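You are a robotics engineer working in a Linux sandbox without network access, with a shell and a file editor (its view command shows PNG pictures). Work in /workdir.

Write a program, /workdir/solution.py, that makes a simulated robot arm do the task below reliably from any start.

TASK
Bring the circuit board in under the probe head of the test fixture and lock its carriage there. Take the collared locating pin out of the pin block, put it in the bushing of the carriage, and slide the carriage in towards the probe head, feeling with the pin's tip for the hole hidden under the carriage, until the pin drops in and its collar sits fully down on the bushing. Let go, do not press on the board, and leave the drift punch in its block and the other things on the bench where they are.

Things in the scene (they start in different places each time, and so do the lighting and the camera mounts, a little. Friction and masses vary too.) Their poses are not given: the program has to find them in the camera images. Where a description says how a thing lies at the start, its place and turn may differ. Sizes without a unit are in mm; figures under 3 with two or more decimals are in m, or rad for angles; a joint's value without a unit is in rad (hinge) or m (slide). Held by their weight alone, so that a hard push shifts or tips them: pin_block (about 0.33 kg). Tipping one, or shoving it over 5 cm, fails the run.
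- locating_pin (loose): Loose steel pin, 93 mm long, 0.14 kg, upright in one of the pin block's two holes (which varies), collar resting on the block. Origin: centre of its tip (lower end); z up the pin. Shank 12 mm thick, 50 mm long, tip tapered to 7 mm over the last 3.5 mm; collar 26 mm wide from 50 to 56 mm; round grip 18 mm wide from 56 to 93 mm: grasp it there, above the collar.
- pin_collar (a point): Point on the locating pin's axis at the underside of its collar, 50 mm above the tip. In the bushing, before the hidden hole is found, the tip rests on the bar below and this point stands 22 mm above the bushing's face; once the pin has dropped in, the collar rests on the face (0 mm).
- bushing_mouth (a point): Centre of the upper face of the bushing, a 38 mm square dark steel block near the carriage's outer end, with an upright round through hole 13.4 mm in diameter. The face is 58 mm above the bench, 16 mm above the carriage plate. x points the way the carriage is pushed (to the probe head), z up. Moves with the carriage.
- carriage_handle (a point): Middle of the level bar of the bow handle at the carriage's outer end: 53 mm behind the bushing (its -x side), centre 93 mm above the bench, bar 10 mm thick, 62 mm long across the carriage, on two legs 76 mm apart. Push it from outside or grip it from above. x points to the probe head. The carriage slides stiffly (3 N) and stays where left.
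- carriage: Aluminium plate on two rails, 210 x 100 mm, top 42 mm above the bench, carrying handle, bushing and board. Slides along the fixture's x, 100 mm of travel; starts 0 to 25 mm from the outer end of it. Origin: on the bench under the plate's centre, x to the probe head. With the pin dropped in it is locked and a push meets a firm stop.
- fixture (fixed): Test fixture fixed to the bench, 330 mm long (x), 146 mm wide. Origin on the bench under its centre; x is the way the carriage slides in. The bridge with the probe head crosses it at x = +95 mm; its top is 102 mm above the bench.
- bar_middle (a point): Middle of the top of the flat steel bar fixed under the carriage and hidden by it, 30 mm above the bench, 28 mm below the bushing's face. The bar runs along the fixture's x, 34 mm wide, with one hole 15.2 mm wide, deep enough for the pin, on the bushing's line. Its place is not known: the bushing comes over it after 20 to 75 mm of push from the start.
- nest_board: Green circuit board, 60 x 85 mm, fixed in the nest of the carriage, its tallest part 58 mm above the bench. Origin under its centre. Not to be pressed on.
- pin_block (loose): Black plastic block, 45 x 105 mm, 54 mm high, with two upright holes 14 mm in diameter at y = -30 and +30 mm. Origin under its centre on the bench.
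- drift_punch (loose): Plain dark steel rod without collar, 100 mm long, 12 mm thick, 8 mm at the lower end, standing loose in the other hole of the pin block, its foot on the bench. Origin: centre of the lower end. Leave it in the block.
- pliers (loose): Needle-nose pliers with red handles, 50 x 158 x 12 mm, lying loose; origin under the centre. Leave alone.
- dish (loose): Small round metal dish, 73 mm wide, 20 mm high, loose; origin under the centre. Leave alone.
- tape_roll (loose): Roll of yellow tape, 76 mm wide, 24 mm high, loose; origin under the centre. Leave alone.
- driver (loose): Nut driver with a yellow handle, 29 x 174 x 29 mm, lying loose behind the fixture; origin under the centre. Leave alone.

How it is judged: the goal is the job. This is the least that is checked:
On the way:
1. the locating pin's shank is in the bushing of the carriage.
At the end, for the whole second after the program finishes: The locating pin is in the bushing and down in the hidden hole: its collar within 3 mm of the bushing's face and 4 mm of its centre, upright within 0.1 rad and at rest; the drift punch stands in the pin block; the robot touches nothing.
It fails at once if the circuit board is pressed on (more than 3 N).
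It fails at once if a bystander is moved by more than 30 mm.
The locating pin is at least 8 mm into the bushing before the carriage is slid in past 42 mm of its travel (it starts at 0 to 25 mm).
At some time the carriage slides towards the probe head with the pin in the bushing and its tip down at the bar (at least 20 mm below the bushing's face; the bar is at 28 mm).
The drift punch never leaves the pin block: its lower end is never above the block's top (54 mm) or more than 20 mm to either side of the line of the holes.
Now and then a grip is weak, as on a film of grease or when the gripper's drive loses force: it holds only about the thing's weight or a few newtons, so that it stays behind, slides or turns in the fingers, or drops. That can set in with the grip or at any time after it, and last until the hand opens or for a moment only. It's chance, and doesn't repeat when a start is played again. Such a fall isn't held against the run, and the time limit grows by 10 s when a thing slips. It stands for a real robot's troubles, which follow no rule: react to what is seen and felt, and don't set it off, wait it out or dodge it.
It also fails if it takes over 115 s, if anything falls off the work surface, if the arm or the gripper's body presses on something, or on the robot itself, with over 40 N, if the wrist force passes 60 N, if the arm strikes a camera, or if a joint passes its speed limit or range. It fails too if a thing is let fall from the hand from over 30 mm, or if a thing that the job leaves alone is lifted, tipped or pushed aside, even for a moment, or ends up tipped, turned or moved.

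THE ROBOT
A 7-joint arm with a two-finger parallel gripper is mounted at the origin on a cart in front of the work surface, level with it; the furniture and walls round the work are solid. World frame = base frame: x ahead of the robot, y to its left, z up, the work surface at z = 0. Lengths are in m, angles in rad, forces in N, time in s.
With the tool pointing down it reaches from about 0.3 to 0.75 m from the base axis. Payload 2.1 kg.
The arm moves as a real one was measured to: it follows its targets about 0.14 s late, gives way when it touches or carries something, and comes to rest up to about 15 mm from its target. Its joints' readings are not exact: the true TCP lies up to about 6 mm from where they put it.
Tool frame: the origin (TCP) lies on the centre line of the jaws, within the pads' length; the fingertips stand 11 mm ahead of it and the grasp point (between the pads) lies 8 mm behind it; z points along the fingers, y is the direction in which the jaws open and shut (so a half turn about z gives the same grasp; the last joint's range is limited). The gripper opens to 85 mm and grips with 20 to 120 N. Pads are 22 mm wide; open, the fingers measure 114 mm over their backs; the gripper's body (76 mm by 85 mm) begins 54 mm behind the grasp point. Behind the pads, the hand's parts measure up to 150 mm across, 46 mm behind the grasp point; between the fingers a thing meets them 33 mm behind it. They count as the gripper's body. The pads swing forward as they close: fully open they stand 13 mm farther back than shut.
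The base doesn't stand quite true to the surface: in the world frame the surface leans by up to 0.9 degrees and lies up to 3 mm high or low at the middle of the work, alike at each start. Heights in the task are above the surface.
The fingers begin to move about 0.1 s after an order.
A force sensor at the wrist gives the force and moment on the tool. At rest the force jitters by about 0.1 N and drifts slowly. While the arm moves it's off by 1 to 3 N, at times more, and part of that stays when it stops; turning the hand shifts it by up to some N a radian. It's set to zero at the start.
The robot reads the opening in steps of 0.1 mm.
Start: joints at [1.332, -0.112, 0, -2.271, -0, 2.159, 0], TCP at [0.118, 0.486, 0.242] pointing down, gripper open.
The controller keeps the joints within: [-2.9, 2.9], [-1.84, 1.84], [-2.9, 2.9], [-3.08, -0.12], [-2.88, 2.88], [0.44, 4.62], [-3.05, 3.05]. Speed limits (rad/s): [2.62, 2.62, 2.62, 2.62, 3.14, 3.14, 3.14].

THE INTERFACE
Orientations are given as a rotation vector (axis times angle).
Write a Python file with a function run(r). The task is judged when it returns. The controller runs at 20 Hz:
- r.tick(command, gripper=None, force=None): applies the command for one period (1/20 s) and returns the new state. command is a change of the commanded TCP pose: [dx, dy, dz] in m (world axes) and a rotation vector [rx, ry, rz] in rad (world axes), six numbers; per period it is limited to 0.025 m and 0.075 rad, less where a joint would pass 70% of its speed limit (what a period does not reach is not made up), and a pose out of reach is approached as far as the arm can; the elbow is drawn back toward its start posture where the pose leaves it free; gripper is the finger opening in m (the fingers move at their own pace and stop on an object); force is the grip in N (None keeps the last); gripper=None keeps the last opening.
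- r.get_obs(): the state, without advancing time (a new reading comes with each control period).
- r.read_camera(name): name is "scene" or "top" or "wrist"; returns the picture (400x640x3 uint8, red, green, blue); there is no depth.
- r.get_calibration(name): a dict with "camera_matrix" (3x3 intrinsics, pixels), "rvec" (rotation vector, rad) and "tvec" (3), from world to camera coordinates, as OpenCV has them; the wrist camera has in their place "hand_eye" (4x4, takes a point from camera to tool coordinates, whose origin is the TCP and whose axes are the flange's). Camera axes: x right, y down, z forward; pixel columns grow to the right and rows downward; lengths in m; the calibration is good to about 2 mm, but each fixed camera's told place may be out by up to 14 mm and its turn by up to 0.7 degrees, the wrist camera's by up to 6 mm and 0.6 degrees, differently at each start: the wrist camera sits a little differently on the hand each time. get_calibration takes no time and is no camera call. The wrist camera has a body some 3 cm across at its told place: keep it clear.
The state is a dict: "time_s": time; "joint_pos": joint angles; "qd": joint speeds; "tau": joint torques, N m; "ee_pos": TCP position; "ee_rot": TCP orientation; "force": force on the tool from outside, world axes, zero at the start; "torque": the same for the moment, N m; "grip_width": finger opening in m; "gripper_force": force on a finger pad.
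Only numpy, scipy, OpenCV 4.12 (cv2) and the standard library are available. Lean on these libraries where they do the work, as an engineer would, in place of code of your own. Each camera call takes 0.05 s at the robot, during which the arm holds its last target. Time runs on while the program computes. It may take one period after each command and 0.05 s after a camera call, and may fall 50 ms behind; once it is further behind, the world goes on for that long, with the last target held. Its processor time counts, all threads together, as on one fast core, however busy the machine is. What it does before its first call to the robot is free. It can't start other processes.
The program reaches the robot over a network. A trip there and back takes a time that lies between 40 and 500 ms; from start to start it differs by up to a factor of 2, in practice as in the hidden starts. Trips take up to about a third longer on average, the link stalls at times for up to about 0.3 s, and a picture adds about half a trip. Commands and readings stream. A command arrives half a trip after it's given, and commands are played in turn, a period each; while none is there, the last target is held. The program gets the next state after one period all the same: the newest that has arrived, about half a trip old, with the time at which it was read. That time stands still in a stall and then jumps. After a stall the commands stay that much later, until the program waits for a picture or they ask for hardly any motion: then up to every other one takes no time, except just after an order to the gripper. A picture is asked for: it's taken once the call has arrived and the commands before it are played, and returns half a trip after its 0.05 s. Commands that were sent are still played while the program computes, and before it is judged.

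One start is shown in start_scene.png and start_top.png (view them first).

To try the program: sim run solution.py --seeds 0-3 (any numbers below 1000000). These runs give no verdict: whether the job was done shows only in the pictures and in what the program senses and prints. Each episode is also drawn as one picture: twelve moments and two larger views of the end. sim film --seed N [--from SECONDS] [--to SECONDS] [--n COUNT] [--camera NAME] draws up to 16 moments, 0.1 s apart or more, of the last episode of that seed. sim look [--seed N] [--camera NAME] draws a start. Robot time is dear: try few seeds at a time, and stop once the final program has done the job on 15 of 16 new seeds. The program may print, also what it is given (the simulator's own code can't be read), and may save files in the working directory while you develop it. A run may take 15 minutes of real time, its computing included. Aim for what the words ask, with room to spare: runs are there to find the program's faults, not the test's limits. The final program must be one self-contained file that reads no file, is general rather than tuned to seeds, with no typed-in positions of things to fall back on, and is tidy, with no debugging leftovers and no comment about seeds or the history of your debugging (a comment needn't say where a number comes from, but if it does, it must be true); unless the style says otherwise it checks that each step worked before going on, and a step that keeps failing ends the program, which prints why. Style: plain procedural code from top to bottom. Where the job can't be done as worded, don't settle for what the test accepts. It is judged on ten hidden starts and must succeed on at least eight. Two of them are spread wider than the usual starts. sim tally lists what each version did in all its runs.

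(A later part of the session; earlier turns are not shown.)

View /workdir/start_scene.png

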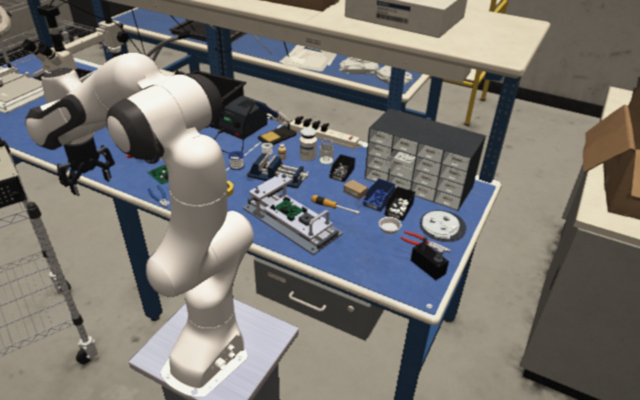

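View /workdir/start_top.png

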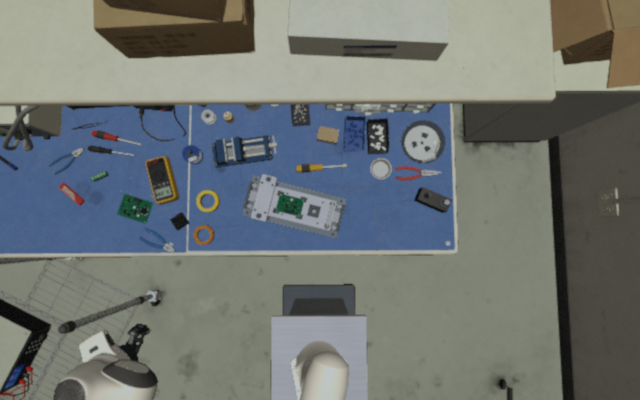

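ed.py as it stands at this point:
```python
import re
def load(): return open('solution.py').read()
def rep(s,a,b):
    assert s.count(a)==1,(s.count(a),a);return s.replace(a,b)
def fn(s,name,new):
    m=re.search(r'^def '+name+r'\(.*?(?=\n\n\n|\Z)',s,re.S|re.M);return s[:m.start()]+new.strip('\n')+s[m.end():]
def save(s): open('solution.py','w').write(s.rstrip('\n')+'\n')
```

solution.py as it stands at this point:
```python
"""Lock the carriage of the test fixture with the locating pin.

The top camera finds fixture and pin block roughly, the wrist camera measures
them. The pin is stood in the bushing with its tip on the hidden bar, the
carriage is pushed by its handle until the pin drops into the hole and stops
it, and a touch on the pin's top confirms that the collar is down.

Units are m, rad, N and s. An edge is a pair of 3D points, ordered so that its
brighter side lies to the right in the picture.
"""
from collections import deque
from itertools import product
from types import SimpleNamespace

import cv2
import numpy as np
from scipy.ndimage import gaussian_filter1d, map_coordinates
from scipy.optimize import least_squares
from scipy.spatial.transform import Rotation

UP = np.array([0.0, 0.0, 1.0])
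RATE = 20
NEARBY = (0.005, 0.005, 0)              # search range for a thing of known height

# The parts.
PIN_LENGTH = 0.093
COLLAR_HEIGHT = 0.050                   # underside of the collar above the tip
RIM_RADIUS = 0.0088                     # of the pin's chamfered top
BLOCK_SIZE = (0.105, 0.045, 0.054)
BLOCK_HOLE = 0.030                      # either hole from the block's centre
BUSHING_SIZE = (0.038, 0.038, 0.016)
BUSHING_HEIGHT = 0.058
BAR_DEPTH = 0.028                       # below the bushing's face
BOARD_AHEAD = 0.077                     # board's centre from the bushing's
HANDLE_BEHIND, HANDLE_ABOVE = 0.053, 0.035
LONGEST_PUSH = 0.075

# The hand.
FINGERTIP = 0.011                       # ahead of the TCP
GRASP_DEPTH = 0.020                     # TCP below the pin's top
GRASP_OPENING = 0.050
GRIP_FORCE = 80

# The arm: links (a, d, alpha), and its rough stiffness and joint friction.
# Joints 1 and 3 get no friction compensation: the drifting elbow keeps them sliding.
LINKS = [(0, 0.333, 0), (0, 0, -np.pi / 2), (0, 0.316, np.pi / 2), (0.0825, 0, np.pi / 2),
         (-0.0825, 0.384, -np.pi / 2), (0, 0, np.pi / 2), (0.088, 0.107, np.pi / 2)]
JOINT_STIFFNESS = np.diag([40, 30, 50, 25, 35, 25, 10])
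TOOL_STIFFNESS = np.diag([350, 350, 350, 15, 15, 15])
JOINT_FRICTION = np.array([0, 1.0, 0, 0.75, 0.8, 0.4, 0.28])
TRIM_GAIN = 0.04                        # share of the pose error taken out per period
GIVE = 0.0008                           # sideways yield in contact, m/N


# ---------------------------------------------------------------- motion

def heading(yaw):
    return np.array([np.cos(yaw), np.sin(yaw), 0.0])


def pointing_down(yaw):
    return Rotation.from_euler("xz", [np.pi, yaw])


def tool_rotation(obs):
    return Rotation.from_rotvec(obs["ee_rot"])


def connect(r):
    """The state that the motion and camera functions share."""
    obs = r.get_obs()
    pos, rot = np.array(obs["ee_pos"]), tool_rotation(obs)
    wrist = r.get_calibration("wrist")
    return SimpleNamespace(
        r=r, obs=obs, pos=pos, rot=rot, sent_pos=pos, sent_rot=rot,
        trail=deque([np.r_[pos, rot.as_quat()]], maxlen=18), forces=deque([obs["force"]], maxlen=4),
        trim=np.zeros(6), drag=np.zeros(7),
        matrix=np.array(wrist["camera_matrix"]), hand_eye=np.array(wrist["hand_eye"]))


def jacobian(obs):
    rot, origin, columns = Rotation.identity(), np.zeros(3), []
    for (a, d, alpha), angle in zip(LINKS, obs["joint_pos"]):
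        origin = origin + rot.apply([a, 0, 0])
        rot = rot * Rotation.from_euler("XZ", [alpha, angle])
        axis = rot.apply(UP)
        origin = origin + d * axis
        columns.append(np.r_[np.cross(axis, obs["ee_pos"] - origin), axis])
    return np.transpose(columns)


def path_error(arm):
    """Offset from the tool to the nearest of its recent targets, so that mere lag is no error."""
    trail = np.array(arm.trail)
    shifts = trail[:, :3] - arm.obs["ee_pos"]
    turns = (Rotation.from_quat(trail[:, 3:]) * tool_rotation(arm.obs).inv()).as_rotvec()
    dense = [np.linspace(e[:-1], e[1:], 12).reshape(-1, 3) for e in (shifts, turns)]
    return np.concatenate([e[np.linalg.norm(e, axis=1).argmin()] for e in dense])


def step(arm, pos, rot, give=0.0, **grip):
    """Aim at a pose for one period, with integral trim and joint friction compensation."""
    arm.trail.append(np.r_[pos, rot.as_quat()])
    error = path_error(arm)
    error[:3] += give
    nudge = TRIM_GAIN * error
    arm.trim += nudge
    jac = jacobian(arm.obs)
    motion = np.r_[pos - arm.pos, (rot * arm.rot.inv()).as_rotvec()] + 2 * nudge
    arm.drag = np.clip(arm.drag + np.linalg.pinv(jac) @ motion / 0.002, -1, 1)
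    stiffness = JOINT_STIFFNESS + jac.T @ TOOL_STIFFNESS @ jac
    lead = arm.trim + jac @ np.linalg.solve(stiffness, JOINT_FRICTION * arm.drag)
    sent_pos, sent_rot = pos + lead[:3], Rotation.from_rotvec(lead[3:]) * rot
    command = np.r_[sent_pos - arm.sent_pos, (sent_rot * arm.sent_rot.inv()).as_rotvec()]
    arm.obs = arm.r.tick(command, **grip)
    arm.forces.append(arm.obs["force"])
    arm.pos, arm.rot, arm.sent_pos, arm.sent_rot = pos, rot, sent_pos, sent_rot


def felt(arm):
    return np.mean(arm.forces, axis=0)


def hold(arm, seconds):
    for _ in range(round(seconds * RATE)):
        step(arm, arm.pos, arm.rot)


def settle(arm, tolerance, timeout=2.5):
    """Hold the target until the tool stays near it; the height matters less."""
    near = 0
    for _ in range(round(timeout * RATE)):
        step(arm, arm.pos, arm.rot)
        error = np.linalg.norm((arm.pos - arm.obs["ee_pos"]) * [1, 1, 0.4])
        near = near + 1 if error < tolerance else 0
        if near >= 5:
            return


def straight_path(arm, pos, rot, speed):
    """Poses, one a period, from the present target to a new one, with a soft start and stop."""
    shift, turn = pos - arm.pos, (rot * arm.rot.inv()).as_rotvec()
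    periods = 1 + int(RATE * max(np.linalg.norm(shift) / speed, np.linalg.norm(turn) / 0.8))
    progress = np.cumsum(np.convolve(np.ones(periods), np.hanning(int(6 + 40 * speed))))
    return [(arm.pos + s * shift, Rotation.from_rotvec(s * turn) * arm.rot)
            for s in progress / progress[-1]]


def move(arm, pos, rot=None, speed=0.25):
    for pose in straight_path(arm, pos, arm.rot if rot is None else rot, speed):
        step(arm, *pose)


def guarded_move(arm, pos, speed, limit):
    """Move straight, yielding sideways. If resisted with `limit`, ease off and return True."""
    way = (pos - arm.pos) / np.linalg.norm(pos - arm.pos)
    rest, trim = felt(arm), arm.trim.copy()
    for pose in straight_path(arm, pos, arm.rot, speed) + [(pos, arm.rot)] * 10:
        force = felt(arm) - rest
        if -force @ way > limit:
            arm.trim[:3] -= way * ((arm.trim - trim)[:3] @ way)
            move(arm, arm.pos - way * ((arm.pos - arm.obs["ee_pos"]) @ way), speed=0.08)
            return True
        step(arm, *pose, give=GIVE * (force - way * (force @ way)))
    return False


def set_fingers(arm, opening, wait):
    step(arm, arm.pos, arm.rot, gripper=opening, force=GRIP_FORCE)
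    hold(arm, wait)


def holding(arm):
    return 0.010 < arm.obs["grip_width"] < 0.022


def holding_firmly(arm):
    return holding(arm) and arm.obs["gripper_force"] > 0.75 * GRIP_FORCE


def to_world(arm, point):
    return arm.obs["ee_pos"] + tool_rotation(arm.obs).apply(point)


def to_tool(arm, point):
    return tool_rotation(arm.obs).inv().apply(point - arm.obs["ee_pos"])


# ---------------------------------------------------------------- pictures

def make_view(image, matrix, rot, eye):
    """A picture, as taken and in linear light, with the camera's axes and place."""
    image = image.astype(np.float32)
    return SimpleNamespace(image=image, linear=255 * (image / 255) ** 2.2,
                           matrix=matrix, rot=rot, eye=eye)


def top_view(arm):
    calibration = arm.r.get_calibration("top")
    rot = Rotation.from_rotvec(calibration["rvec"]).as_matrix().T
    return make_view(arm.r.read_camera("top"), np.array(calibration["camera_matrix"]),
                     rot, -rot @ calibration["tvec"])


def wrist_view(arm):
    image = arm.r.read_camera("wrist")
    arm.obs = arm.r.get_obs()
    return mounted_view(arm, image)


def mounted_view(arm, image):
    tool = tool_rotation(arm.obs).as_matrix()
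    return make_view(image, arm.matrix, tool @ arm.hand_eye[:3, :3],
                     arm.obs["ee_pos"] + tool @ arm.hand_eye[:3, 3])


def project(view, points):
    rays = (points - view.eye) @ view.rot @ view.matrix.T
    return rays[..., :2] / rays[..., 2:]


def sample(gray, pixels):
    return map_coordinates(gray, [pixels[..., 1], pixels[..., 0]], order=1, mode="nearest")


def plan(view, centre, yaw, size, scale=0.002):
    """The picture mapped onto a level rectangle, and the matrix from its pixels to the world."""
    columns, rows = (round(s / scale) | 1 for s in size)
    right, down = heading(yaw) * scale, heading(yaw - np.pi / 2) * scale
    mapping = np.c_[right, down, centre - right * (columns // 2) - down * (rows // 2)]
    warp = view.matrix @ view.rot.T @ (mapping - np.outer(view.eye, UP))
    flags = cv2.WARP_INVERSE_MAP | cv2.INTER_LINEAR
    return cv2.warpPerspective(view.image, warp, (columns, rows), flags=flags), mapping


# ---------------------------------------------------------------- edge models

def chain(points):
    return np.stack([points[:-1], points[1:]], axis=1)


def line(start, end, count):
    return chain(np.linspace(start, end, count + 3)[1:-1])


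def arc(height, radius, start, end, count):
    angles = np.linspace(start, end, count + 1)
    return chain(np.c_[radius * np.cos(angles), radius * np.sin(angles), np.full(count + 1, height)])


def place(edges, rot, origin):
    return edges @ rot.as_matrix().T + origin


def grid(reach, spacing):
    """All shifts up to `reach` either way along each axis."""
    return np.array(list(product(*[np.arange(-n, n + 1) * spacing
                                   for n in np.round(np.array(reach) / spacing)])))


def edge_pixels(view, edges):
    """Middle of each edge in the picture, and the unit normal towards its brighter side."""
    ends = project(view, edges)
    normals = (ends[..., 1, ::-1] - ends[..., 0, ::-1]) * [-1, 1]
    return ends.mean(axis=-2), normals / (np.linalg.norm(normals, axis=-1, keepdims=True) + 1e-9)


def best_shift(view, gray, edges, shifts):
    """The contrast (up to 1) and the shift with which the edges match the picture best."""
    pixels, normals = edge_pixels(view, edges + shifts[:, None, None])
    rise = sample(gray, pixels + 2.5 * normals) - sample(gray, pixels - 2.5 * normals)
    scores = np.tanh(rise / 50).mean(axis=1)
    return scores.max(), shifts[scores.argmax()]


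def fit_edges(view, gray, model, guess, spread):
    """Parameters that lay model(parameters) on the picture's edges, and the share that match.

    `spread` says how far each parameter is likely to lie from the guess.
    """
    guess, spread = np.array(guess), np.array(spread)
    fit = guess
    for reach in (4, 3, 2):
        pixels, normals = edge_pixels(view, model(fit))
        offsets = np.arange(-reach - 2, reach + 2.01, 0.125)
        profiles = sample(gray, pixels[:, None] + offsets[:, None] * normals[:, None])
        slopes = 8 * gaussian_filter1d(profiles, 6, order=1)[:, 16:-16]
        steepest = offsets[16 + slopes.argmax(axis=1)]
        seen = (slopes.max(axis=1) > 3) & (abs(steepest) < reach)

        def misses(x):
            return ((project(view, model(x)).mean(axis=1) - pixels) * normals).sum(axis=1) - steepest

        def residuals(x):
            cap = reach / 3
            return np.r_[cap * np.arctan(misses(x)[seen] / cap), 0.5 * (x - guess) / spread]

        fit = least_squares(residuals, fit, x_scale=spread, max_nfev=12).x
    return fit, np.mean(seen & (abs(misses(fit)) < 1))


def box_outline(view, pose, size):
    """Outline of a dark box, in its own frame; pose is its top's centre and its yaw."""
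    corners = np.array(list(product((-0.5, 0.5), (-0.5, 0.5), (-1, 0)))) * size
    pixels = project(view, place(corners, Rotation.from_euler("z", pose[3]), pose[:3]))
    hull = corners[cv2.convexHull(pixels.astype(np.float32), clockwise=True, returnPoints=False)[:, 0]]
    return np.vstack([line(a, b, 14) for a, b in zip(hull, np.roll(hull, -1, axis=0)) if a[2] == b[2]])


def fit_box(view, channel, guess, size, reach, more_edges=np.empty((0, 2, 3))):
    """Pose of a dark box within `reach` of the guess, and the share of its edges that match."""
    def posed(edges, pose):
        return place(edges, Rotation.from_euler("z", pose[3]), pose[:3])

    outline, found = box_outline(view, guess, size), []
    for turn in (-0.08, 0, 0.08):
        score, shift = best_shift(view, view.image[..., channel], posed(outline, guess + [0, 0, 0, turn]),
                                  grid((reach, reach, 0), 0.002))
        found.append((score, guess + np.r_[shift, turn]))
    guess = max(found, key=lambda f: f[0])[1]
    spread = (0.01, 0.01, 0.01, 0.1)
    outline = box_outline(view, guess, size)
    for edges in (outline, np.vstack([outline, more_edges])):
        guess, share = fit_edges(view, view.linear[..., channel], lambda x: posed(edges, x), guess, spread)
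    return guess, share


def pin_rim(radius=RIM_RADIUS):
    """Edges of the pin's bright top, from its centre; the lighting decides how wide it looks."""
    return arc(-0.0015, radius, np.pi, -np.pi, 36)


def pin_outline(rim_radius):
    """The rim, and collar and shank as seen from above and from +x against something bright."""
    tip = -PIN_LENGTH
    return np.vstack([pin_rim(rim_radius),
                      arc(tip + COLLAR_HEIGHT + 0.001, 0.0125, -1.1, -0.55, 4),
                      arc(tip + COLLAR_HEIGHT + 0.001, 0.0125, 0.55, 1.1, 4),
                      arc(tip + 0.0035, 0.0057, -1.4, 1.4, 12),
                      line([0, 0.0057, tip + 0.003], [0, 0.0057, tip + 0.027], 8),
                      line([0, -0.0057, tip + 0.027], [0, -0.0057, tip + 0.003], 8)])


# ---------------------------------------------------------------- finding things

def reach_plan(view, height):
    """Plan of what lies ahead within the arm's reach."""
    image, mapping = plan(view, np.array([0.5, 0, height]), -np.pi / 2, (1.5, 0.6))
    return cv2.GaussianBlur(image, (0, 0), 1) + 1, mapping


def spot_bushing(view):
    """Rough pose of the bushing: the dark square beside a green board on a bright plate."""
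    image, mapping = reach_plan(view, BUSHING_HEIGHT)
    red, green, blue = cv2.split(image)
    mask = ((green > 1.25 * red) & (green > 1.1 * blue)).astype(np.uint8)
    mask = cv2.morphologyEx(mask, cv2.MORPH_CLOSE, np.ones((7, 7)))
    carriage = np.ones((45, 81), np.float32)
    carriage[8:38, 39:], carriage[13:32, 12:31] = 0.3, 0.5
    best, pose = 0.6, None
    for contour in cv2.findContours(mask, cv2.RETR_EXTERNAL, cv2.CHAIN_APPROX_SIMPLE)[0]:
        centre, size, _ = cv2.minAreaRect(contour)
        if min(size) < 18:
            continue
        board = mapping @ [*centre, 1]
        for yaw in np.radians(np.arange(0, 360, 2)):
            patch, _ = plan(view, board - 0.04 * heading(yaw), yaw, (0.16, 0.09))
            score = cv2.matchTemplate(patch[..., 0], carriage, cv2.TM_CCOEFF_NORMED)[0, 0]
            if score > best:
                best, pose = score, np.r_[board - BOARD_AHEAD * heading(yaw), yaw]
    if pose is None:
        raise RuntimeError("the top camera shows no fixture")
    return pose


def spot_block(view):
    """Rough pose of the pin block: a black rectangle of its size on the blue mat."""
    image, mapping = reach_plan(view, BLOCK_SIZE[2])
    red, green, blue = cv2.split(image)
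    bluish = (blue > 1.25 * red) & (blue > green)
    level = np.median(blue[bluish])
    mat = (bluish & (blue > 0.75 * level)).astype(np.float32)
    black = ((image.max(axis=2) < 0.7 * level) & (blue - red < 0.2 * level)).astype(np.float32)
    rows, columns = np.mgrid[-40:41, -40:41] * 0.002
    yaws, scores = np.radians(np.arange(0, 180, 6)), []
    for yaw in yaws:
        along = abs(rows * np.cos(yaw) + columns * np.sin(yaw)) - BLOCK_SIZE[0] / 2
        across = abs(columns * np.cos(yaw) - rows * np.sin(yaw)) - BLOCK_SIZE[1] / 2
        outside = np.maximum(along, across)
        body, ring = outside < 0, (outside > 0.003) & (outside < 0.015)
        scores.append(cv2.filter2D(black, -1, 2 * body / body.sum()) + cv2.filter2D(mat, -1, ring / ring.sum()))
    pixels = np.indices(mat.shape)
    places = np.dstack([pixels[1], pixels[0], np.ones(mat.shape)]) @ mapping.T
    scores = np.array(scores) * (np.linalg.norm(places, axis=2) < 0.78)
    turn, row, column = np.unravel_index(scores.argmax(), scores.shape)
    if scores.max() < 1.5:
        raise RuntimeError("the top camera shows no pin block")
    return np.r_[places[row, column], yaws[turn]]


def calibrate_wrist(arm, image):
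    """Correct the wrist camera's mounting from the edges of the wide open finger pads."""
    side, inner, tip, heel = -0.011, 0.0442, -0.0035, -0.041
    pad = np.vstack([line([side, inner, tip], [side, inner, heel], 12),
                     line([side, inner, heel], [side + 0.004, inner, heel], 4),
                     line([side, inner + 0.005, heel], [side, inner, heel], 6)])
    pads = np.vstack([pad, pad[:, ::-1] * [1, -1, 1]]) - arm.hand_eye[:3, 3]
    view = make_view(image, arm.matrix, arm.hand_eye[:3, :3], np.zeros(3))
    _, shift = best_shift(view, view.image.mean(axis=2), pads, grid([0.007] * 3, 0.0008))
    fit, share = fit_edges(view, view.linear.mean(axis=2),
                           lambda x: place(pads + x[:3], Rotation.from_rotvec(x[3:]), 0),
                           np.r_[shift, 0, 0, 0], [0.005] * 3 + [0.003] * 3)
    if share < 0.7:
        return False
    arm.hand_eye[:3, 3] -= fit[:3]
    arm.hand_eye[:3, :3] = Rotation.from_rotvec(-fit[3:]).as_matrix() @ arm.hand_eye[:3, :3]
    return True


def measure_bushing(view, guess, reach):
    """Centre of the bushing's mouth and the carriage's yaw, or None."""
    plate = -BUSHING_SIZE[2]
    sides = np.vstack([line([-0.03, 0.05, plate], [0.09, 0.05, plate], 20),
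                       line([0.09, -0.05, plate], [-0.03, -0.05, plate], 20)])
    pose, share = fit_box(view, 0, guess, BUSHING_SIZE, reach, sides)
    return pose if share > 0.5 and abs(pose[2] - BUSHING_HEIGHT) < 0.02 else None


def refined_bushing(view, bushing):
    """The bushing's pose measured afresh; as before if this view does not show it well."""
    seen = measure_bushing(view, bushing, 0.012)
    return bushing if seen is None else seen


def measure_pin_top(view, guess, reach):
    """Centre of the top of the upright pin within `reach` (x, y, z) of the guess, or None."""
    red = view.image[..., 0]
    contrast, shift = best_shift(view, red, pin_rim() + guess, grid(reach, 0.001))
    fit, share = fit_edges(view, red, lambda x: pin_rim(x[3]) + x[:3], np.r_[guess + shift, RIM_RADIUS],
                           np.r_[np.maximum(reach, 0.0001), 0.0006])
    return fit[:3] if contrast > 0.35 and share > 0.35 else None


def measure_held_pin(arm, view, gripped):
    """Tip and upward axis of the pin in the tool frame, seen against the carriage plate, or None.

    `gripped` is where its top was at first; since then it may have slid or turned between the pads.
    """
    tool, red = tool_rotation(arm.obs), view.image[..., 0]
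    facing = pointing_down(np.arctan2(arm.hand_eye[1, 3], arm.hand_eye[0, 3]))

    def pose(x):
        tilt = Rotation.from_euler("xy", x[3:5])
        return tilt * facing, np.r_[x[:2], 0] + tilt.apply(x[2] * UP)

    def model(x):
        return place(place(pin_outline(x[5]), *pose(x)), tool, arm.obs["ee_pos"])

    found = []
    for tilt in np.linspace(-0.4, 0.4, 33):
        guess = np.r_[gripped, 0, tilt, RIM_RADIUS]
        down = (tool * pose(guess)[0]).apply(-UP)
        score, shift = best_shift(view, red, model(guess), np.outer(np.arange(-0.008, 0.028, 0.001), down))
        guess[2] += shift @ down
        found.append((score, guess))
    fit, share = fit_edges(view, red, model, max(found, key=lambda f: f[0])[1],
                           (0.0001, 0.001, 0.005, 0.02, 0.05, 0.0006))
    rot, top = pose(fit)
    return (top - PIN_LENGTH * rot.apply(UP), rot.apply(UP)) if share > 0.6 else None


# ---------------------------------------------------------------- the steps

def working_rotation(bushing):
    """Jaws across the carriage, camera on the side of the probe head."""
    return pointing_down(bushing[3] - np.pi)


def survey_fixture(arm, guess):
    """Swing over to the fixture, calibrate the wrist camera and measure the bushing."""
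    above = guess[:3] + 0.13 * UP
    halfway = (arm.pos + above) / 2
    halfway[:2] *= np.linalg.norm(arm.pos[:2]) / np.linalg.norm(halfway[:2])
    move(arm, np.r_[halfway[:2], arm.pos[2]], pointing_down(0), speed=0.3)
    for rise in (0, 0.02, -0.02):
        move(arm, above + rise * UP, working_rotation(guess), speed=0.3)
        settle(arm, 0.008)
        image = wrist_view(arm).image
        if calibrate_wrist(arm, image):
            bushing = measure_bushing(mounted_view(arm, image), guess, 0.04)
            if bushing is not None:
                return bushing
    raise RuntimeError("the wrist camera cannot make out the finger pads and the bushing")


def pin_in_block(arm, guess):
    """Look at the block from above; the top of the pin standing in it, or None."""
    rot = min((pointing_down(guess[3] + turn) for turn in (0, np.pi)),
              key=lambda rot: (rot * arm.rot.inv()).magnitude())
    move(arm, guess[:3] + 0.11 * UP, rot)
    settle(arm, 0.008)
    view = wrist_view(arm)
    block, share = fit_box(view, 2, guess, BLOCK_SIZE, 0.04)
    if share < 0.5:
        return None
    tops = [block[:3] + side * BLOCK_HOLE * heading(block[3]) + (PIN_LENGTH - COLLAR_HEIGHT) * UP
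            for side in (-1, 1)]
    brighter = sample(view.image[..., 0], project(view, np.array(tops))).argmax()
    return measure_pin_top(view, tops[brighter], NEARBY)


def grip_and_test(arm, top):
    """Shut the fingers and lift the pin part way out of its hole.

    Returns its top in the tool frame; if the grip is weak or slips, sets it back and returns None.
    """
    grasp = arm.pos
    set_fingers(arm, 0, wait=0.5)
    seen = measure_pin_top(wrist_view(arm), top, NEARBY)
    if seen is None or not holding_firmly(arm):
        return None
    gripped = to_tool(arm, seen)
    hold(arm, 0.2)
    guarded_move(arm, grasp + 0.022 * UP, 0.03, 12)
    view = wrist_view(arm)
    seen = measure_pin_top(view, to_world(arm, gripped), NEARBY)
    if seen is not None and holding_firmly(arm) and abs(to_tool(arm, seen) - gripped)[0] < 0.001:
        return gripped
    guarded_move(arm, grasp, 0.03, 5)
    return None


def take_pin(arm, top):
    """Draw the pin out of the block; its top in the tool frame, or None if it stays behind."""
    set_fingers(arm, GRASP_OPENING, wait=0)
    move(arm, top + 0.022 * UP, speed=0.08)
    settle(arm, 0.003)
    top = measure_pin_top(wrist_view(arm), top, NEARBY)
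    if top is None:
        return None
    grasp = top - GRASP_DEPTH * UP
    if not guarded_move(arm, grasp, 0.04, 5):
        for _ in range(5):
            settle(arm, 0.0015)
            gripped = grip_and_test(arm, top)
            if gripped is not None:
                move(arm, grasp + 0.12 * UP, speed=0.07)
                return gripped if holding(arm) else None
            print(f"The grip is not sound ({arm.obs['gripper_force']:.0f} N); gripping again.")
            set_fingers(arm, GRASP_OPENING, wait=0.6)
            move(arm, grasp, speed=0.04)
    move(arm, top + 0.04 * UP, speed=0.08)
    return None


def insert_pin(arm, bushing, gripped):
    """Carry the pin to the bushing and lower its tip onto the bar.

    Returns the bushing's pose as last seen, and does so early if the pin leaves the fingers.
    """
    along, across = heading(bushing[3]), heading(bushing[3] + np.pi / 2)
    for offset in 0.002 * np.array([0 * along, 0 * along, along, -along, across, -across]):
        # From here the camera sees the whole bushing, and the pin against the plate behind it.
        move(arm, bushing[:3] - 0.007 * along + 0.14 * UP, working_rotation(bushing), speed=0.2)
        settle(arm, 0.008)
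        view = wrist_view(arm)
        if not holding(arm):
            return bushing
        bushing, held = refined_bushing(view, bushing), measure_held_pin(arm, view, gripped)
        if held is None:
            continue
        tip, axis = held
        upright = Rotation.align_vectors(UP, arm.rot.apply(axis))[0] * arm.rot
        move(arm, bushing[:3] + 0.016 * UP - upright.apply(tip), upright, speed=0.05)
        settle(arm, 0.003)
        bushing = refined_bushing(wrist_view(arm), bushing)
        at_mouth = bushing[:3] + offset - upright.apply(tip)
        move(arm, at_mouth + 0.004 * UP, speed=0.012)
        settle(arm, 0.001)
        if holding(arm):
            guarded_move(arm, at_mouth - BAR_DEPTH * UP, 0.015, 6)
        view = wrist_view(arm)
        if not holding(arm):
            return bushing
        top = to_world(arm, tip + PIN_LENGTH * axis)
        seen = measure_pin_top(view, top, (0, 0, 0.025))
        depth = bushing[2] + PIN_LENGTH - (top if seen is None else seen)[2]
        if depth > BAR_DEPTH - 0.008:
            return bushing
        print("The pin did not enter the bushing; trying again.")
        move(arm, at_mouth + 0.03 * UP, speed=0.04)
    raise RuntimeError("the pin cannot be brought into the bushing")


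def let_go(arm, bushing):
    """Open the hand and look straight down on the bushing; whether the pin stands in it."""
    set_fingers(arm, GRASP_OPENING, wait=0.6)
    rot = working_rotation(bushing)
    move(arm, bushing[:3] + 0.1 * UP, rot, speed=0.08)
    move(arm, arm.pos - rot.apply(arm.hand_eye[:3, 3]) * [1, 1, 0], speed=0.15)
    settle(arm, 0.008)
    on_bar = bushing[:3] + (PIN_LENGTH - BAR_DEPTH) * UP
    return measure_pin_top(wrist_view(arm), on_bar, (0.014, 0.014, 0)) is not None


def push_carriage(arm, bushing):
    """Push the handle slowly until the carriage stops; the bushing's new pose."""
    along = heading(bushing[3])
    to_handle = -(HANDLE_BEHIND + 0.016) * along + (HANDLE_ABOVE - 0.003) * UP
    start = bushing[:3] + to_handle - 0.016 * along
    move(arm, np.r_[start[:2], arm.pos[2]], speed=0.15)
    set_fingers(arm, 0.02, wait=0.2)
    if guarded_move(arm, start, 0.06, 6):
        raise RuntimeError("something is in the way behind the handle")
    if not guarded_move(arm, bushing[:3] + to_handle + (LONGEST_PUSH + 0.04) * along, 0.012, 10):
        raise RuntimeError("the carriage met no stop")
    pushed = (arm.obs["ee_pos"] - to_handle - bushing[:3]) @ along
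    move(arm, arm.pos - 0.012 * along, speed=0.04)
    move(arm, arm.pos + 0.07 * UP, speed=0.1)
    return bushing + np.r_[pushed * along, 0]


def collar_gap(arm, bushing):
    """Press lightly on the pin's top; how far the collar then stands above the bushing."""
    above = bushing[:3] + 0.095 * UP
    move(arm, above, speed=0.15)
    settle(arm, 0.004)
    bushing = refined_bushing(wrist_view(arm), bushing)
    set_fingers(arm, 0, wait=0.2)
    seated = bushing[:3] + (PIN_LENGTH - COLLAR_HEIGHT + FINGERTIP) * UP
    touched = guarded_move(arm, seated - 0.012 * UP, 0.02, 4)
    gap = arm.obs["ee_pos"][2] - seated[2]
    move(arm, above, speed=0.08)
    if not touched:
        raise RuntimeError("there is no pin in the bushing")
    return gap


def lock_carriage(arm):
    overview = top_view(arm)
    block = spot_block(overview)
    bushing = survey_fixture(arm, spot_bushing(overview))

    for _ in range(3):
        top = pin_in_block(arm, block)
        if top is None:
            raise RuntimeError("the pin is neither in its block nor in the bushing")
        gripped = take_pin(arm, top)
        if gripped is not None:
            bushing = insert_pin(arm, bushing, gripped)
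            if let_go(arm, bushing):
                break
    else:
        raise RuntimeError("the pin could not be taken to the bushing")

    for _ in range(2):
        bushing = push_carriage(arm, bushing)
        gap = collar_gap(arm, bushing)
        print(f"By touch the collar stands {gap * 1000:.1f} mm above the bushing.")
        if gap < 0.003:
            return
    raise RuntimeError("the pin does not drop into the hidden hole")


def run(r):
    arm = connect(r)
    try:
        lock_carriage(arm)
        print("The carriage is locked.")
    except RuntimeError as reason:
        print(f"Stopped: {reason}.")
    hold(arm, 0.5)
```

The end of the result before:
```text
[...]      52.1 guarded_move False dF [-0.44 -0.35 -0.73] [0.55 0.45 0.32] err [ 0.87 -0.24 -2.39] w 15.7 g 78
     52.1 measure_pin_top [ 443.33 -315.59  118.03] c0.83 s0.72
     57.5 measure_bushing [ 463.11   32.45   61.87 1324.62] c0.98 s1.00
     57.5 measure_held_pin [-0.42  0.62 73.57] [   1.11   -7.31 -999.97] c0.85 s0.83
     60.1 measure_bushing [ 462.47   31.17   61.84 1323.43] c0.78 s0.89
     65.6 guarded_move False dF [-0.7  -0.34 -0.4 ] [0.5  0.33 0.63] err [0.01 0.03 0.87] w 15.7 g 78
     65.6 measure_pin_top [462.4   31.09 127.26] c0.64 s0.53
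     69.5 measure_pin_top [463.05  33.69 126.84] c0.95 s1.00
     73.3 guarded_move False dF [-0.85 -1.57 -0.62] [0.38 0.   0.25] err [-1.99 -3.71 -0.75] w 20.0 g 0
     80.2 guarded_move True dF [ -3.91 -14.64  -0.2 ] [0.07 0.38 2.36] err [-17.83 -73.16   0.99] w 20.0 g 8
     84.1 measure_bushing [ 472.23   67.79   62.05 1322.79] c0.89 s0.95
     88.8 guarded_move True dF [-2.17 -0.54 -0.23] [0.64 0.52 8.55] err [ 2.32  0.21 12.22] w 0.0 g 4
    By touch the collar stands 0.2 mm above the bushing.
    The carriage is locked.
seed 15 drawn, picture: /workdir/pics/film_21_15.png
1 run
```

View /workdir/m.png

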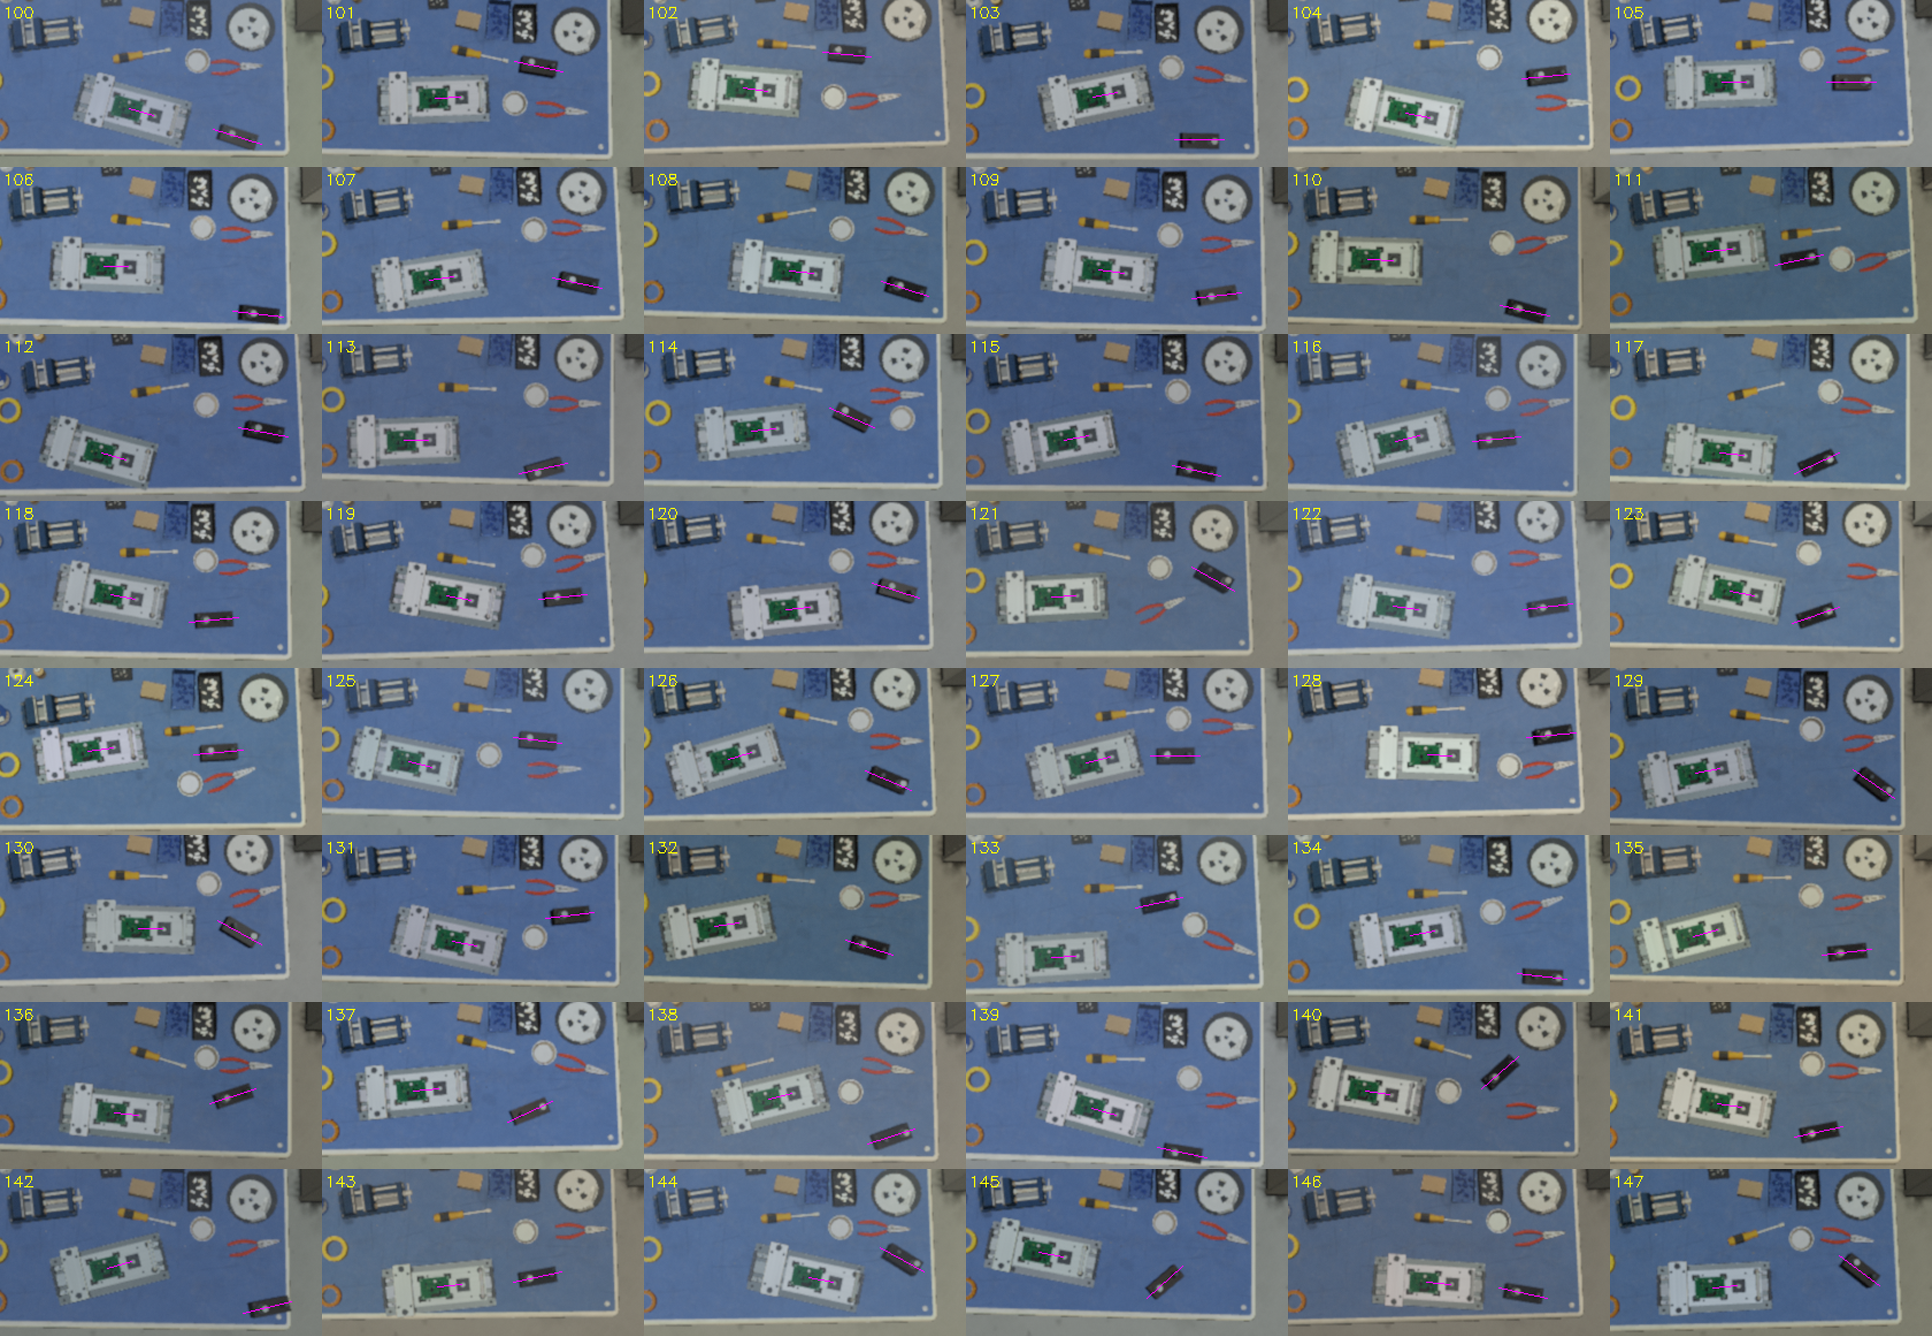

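```bash
cd /workdir; python3 - <<'E'
from ed import *
s=load()
s=rep(s,"np.tanh(rise / 50).mean","np.tanh(rise.clip(0) / 50).mean")
s=rep(s,'''def holding(arm):
    return 0.010 <''','''def holding(arm):
    """Whether the fingers are shut on something as thick as the pin's grip."""
    return 0.0135 <''')
s=rep(s,"def measure_pin_top(view, guess, reach):","def measure_pin_top(view, guess, reach, least=0.35):")
s=rep(s,"contrast > 0.35 and share > 0.35","min(contrast, share) > least")
s=fn(s,'pin_in_block','''
def find_pin_in_block(arm, guess):
    """Measure the block, go above the brighter of its two rods and check that it is the pin."""
    rot = min((pointing_down(guess[3] + turn) for turn in (0, np.pi)),
              key=lambda rot: (rot * arm.rot.inv()).magnitude())
    for height in (0.11, 0.13):
        move(arm, guess[:3] + height * UP, rot)
        settle(arm, 0.008)
        view = wrist_view(arm)
        block, share = fit_box(view, BLUE, guess, BLOCK_SIZE, 0.04)
        if share < 0.5:
            continue
        tops = (block[:3] + np.outer((-1, 1), BLOCK_HOLE * heading(block[3]))
                + (PIN_LENGTH - COLLAR_HEIGHT) * UP)
        top = tops[sample(view.image[..., RED], project(view, tops)).argmax()]
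        set_fingers(arm, GRASP_OPENING, wait=0)
        move(arm, top + 0.024 * UP, speed=0.08)
        settle(arm, 0.003)
        top = measure_pin_top(wrist_view(arm), top, NEARBY, least=0.5)
        if top is not None:
            return top
    raise RuntimeError("the pin is not to be seen in its block")
''')
s=rep(s,'''    set_fingers(arm, GRASP_OPENING, wait=0)
    move(arm, top + 0.022 * UP, speed=0.08)
    settle(arm, 0.003)
    top = measure_pin_top(wrist_view(arm), top, NEARBY)
    if top is None:
        return None
''','')
s=rep(s,'''        top = pin_in_block(arm, block)
        if top is None:
            raise RuntimeError("the pin is neither in its block nor in the bushing")
        gripped = take_pin(arm, top)
''','''        gripped = take_pin(arm, find_pin_in_block(arm, block))
''')
s=rep(s,'''                break
    else:''','''                break
        print("The pin did not reach the bushing; looking for it in the block.")
    else:''')
s=s.replace("view.image[..., 0]","view.image[..., RED]").replace("patch[..., 0]","patch[..., RED]").replace("fit_box(view, 0,","fit_box(view, RED,")
s=rep(s,"RATE = 20\n","RED, BLUE = 0, 2\nRATE = 20\n")
s=rep(s,"    view = wrist_view(arm)\n    seen = measure_pin_top(view, to_world","    view = wrist_view(arm)\n    seen = measure_pin_top(view, to_world")
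save(s)
E
cat > t14.py <<'E'
from solution import *;import pickle,solution,glob
S=[]
for n,i in(('fit_edges',1),('best_shift',0)):
    def w(f,i):
        def g(*a):
            v=f(*a);S.append(round(float(v[i]),2));return v
        return g
    setattr(solution,n,w(getattr(solution,n),i))
for f in sorted(glob.glob('d/r_*')):
    L,P=pickle.load(open(f,'rb'));V=[make_view(p[0],*p[1]) for p in P[:4]]
    arm=SimpleNamespace(obs=P[1][2],hand_eye=P[1][3].copy(),matrix=P[1][1][0]);ok=calibrate_wrist(arm,P[1][0]);dh=abs(arm.hand_eye-P[2][3])[:3,3].max()
    measure_bushing(mounted_view(arm,P[1][0]),spot_bushing(V[0]),.04);sb=S[-1]
    g=spot_block(V[0]);b,sh=fit_box(V[2],2,g,BLOCK_SIZE,.04);tops=b[:3]+np.outer((-1,1),.03*heading(b[3]))+.043*UP
    br=sample(V[2].image[...,0],project(V[2],tops));k=br.argmax()
    measure_pin_top(V[3],tops[k],NEARBY);a=S[-2:];measure_pin_top(V[2],tops[1-k],NEARBY)
    print(f[4:9],ok,round(dh*1e3,1),sb,'blk',round(sh,2),((b-g)*1e3).round(),br.round(),'pin',a,'punch',S[-2:])
E
python3 t14.py; sed -n '/the steps/,$p' solution.py; wc solution.py
```

```text
0521f True 0.0 1.0 blk 0.91 [  4. -10.   2.   4.] [170.  88.] pin [0.93, 1.0] punch [0.2, 0.33]
0b393 True 0.0 1.0 blk 0.96 [19. -1.  1. -9.] [ 91. 210.] pin [0.98, 0.92] punch [0.21, 0.19]
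1f394 True 0.0 1.0 blk 0.91 [ 2.  5.  2. 46.] [ 85. 216.] pin [0.99, 1.0] punch [0.21, 0.25]
28936 True 0.0 1.0 blk 0.95 [  4. -13.   1. -59.] [ 91. 200.] pin [0.97, 1.0] punch [0.16, 0.17]
2a6e6 True 1.5 1.0 blk 0.89 [ 14. -15.  -0. -23.] [220. 113.] pin [0.96, 1.0] punch [0.27, 0.28]
38efc True 1.5 1.0 blk 0.98 [ 18. -16.  -1.  12.] [ 94. 187.] pin [0.99, 1.0] punch [0.22, 0.22]
3a607 True 1.5 1.0 blk 0.91 [  4.  -1.   1. -26.] [ 88. 201.] pin [0.99, 1.0] punch [0.21, 0.25]
3d554 True 0.0 1.0 blk 0.93 [  0.  -8.   2. -93.] [ 79. 187.] pin [0.98, 1.0] punch [0.13, 0.19]
4e7f0 True 0.0 1.0 blk 0.91 [-14.  -9.   3.   0.] [ 95. 214.] pin [0.99, 1.0] punch [0.21, 0.25]
6fdd2 True 0.0 1.0 blk 0.88 [-1. -2.  2. 24.] [188.  82.] pin [0.97, 1.0] punch [0.15, 0.22]
70849 True 0.0 1.0 blk 0.91 [ 3. 10.  2. 13.] [ 77. 206.] pin [0.99, 1.0] punch [0.17, 0.25]
a7a53 True 1.4 1.0 blk 0.88 [ 0. 11.  2. 17.] [211.  98.] pin [0.96, 1.0] punch [0.18, 0.17]
a7e84 True 1.5 1.0 blk 0.93 [ -7.  -8.  -0. -35.] [ 83. 184.] pin [0.99, 0.92] punch [0.21, 0.22]
c31dd True 0.0 1.0 blk 0.95 [  6. -17.   1. -34.] [ 77. 192.] pin [0.99, 1.0] punch [0.19, 0.19]
c6fcc True 0.0 1.0 blk 0.88 [-2. -6.  1. 36.] [189.  82.] pin [0.96, 1.0] punch [0.15, 1.0]
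# ---------------------------------------------------------------- the steps

def working_rotation(bushing):
    """Jaws across the carriage, camera on the side of the probe head."""
    return pointing_down(bushing[3] - np.pi)


def survey_fixture(arm, guess):
    """Swing over to the fixture, calibrate the wrist camera and measure the bushing."""
    above = guess[:3] + 0.13 * UP
    halfway = (arm.pos + above) / 2
    halfway[:2] *= np.linalg.norm(arm.pos[:2]) / np.linalg.norm(halfway[:2])
    move(arm, np.r_[halfway[:2], arm.pos[2]], pointing_down(0), speed=0.3)
    for rise in (0, 0.02, -0.02):
        move(arm, above + rise * UP, working_rotation(guess), speed=0.3)
        settle(arm, 0.008)
        image = wrist_view(arm).image
        if calibrate_wrist(arm, image):
            bushing = measure_bushing(mounted_view(arm, image), guess, 0.04)
            if bushing is not None:
                return bushing
    raise RuntimeError("the wrist camera cannot make out the finger pads and the bushing")


def find_pin_in_block(arm, guess):
    """Measure the block, go above the brighter of its two rods and check that it is the pin."""
    rot = min((pointing_down(guess[3] + turn) for turn in (0, np.pi)),
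              key=lambda rot: (rot * arm.rot.inv()).magnitude())
    for height in (0.11, 0.13):
        move(arm, guess[:3] + height * UP, rot)
        settle(arm, 0.008)
        view = wrist_view(arm)
        block, share = fit_box(view, BLUE, guess, BLOCK_SIZE, 0.04)
        if share < 0.5:
            continue
        tops = (block[:3] + np.outer((-1, 1), BLOCK_HOLE * heading(block[3]))
                + (PIN_LENGTH - COLLAR_HEIGHT) * UP)
        top = tops[sample(view.image[..., RED], project(view, tops)).argmax()]
        set_fingers(arm, GRASP_OPENING, wait=0)
        move(arm, top + 0.024 * UP, speed=0.08)
        settle(arm, 0.003)
        top = measure_pin_top(wrist_view(arm), top, NEARBY, least=0.5)
        if top is not None:
            return top
    raise RuntimeError("the pin is not to be seen in its block")


def grip_and_test(arm, top):
    """Shut the fingers and lift the pin part way out of its hole.

    Returns its top in the tool frame; if the grip is weak or slips, sets it back and returns None.
    """
    grasp = arm.pos
    set_fingers(arm, 0, wait=0.5)
    seen = measure_pin_top(wrist_view(arm), top, NEARBY)
    if seen is None or not holding_firmly(arm):
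        return None
    gripped = to_tool(arm, seen)
    hold(arm, 0.2)
    guarded_move(arm, grasp + 0.022 * UP, 0.03, 12)
    view = wrist_view(arm)
    seen = measure_pin_top(view, to_world(arm, gripped), NEARBY)
    if seen is not None and holding_firmly(arm) and abs(to_tool(arm, seen) - gripped)[0] < 0.001:
        return gripped
    guarded_move(arm, grasp, 0.03, 5)
    return None


def take_pin(arm, top):
    """Draw the pin out of the block; its top in the tool frame, or None if it stays behind."""
    grasp = top - GRASP_DEPTH * UP
    if not guarded_move(arm, grasp, 0.04, 5):
        for _ in range(5):
            settle(arm, 0.0015)
            gripped = grip_and_test(arm, top)
            if gripped is not None:
                move(arm, grasp + 0.12 * UP, speed=0.07)
                return gripped if holding(arm) else None
            print(f"The grip is not sound ({arm.obs['gripper_force']:.0f} N); gripping again.")
            set_fingers(arm, GRASP_OPENING, wait=0.6)
            move(arm, grasp, speed=0.04)
    move(arm, top + 0.04 * UP, speed=0.08)
    return None


def insert_pin(arm, bushing, gripped):
    """Carry the pin to the bushing and lower its tip onto the bar.

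    Returns the bushing's pose as last seen, and does so early if the pin leaves the fingers.
    """
    along, across = heading(bushing[3]), heading(bushing[3] + np.pi / 2)
    for offset in 0.002 * np.array([0 * along, 0 * along, along, -along, across, -across]):
        # From here the camera sees the whole bushing, and the pin against the plate behind it.
        move(arm, bushing[:3] - 0.007 * along + 0.14 * UP, working_rotation(bushing), speed=0.2)
        settle(arm, 0.008)
        view = wrist_view(arm)
        if not holding(arm):
            return bushing
        bushing, held = refined_bushing(view, bushing), measure_held_pin(arm, view, gripped)
        if held is None:
            continue
        tip, axis = held
        upright = Rotation.align_vectors(UP, arm.rot.apply(axis))[0] * arm.rot
        move(arm, bushing[:3] + 0.016 * UP - upright.apply(tip), upright, speed=0.05)
        settle(arm, 0.003)
        bushing = refined_bushing(wrist_view(arm), bushing)
        at_mouth = bushing[:3] + offset - upright.apply(tip)
        move(arm, at_mouth + 0.004 * UP, speed=0.012)
        settle(arm, 0.001)
        if holding(arm):
            guarded_move(arm, at_mouth - BAR_DEPTH * UP, 0.015, 6)
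        view = wrist_view(arm)
        if not holding(arm):
            return bushing
        top = to_world(arm, tip + PIN_LENGTH * axis)
        seen = measure_pin_top(view, top, (0, 0, 0.025))
        depth = bushing[2] + PIN_LENGTH - (top if seen is None else seen)[2]
        if depth > BAR_DEPTH - 0.008:
            return bushing
        print("The pin did not enter the bushing; trying again.")
        move(arm, at_mouth + 0.03 * UP, speed=0.04)
    raise RuntimeError("the pin cannot be brought into the bushing")


def let_go(arm, bushing):
    """Open the hand and look straight down on the bushing; whether the pin stands in it."""
    set_fingers(arm, GRASP_OPENING, wait=0.6)
    rot = working_rotation(bushing)
    move(arm, bushing[:3] + 0.1 * UP, rot, speed=0.08)
    move(arm, arm.pos - rot.apply(arm.hand_eye[:3, 3]) * [1, 1, 0], speed=0.15)
    settle(arm, 0.008)
    on_bar = bushing[:3] + (PIN_LENGTH - BAR_DEPTH) * UP
    return measure_pin_top(wrist_view(arm), on_bar, (0.014, 0.014, 0)) is not None


def push_carriage(arm, bushing):
    """Push the handle slowly until the carriage stops; the bushing's new pose."""
    along = heading(bushing[3])
    to_handle = -(HANDLE_BEHIND + 0.016) * along + (HANDLE_ABOVE - 0.003) * UP
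    start = bushing[:3] + to_handle - 0.016 * along
    move(arm, np.r_[start[:2], arm.pos[2]], speed=0.15)
    set_fingers(arm, 0.02, wait=0.2)
    if guarded_move(arm, start, 0.06, 6):
        raise RuntimeError("something is in the way behind the handle")
    if not guarded_move(arm, bushing[:3] + to_handle + (LONGEST_PUSH + 0.04) * along, 0.012, 10):
        raise RuntimeError("the carriage met no stop")
    pushed = (arm.obs["ee_pos"] - to_handle - bushing[:3]) @ along
    move(arm, arm.pos - 0.012 * along, speed=0.04)
    move(arm, arm.pos + 0.07 * UP, speed=0.1)
    return bushing + np.r_[pushed * along, 0]


def collar_gap(arm, bushing):
    """Press lightly on the pin's top; how far the collar then stands above the bushing."""
    above = bushing[:3] + 0.095 * UP
    move(arm, above, speed=0.15)
    settle(arm, 0.004)
    bushing = refined_bushing(wrist_view(arm), bushing)
    set_fingers(arm, 0, wait=0.2)
    seated = bushing[:3] + (PIN_LENGTH - COLLAR_HEIGHT + FINGERTIP) * UP
    touched = guarded_move(arm, seated - 0.012 * UP, 0.02, 4)
    gap = arm.obs["ee_pos"][2] - seated[2]
    move(arm, above, speed=0.08)
    if not touched:
        raise RuntimeError("there is no pin in the bushing")
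    return gap


def lock_carriage(arm):
    overview = top_view(arm)
    block = spot_block(overview)
    bushing = survey_fixture(arm, spot_bushing(overview))

    for _ in range(3):
        gripped = take_pin(arm, find_pin_in_block(arm, block))
        if gripped is not None:
            bushing = insert_pin(arm, bushing, gripped)
            if let_go(arm, bushing):
                break
        print("The pin did not reach the bushing; looking for it in the block.")
    else:
        raise RuntimeError("the pin could not be taken to the bushing")

    for _ in range(2):
        bushing = push_carriage(arm, bushing)
        gap = collar_gap(arm, bushing)
        print(f"By touch the collar stands {gap * 1000:.1f} mm above the bushing.")
        if gap < 0.003:
            return
    raise RuntimeError("the pin does not drop into the hidden hole")


def run(r):
    arm = connect(r)
    try:
        lock_carriage(arm)
        print("The carriage is locked.")
    except RuntimeError as reason:
        print(f"Stopped: {reason}.")
    hold(arm, 0.5)
  673  3518 28762 solution.py
```

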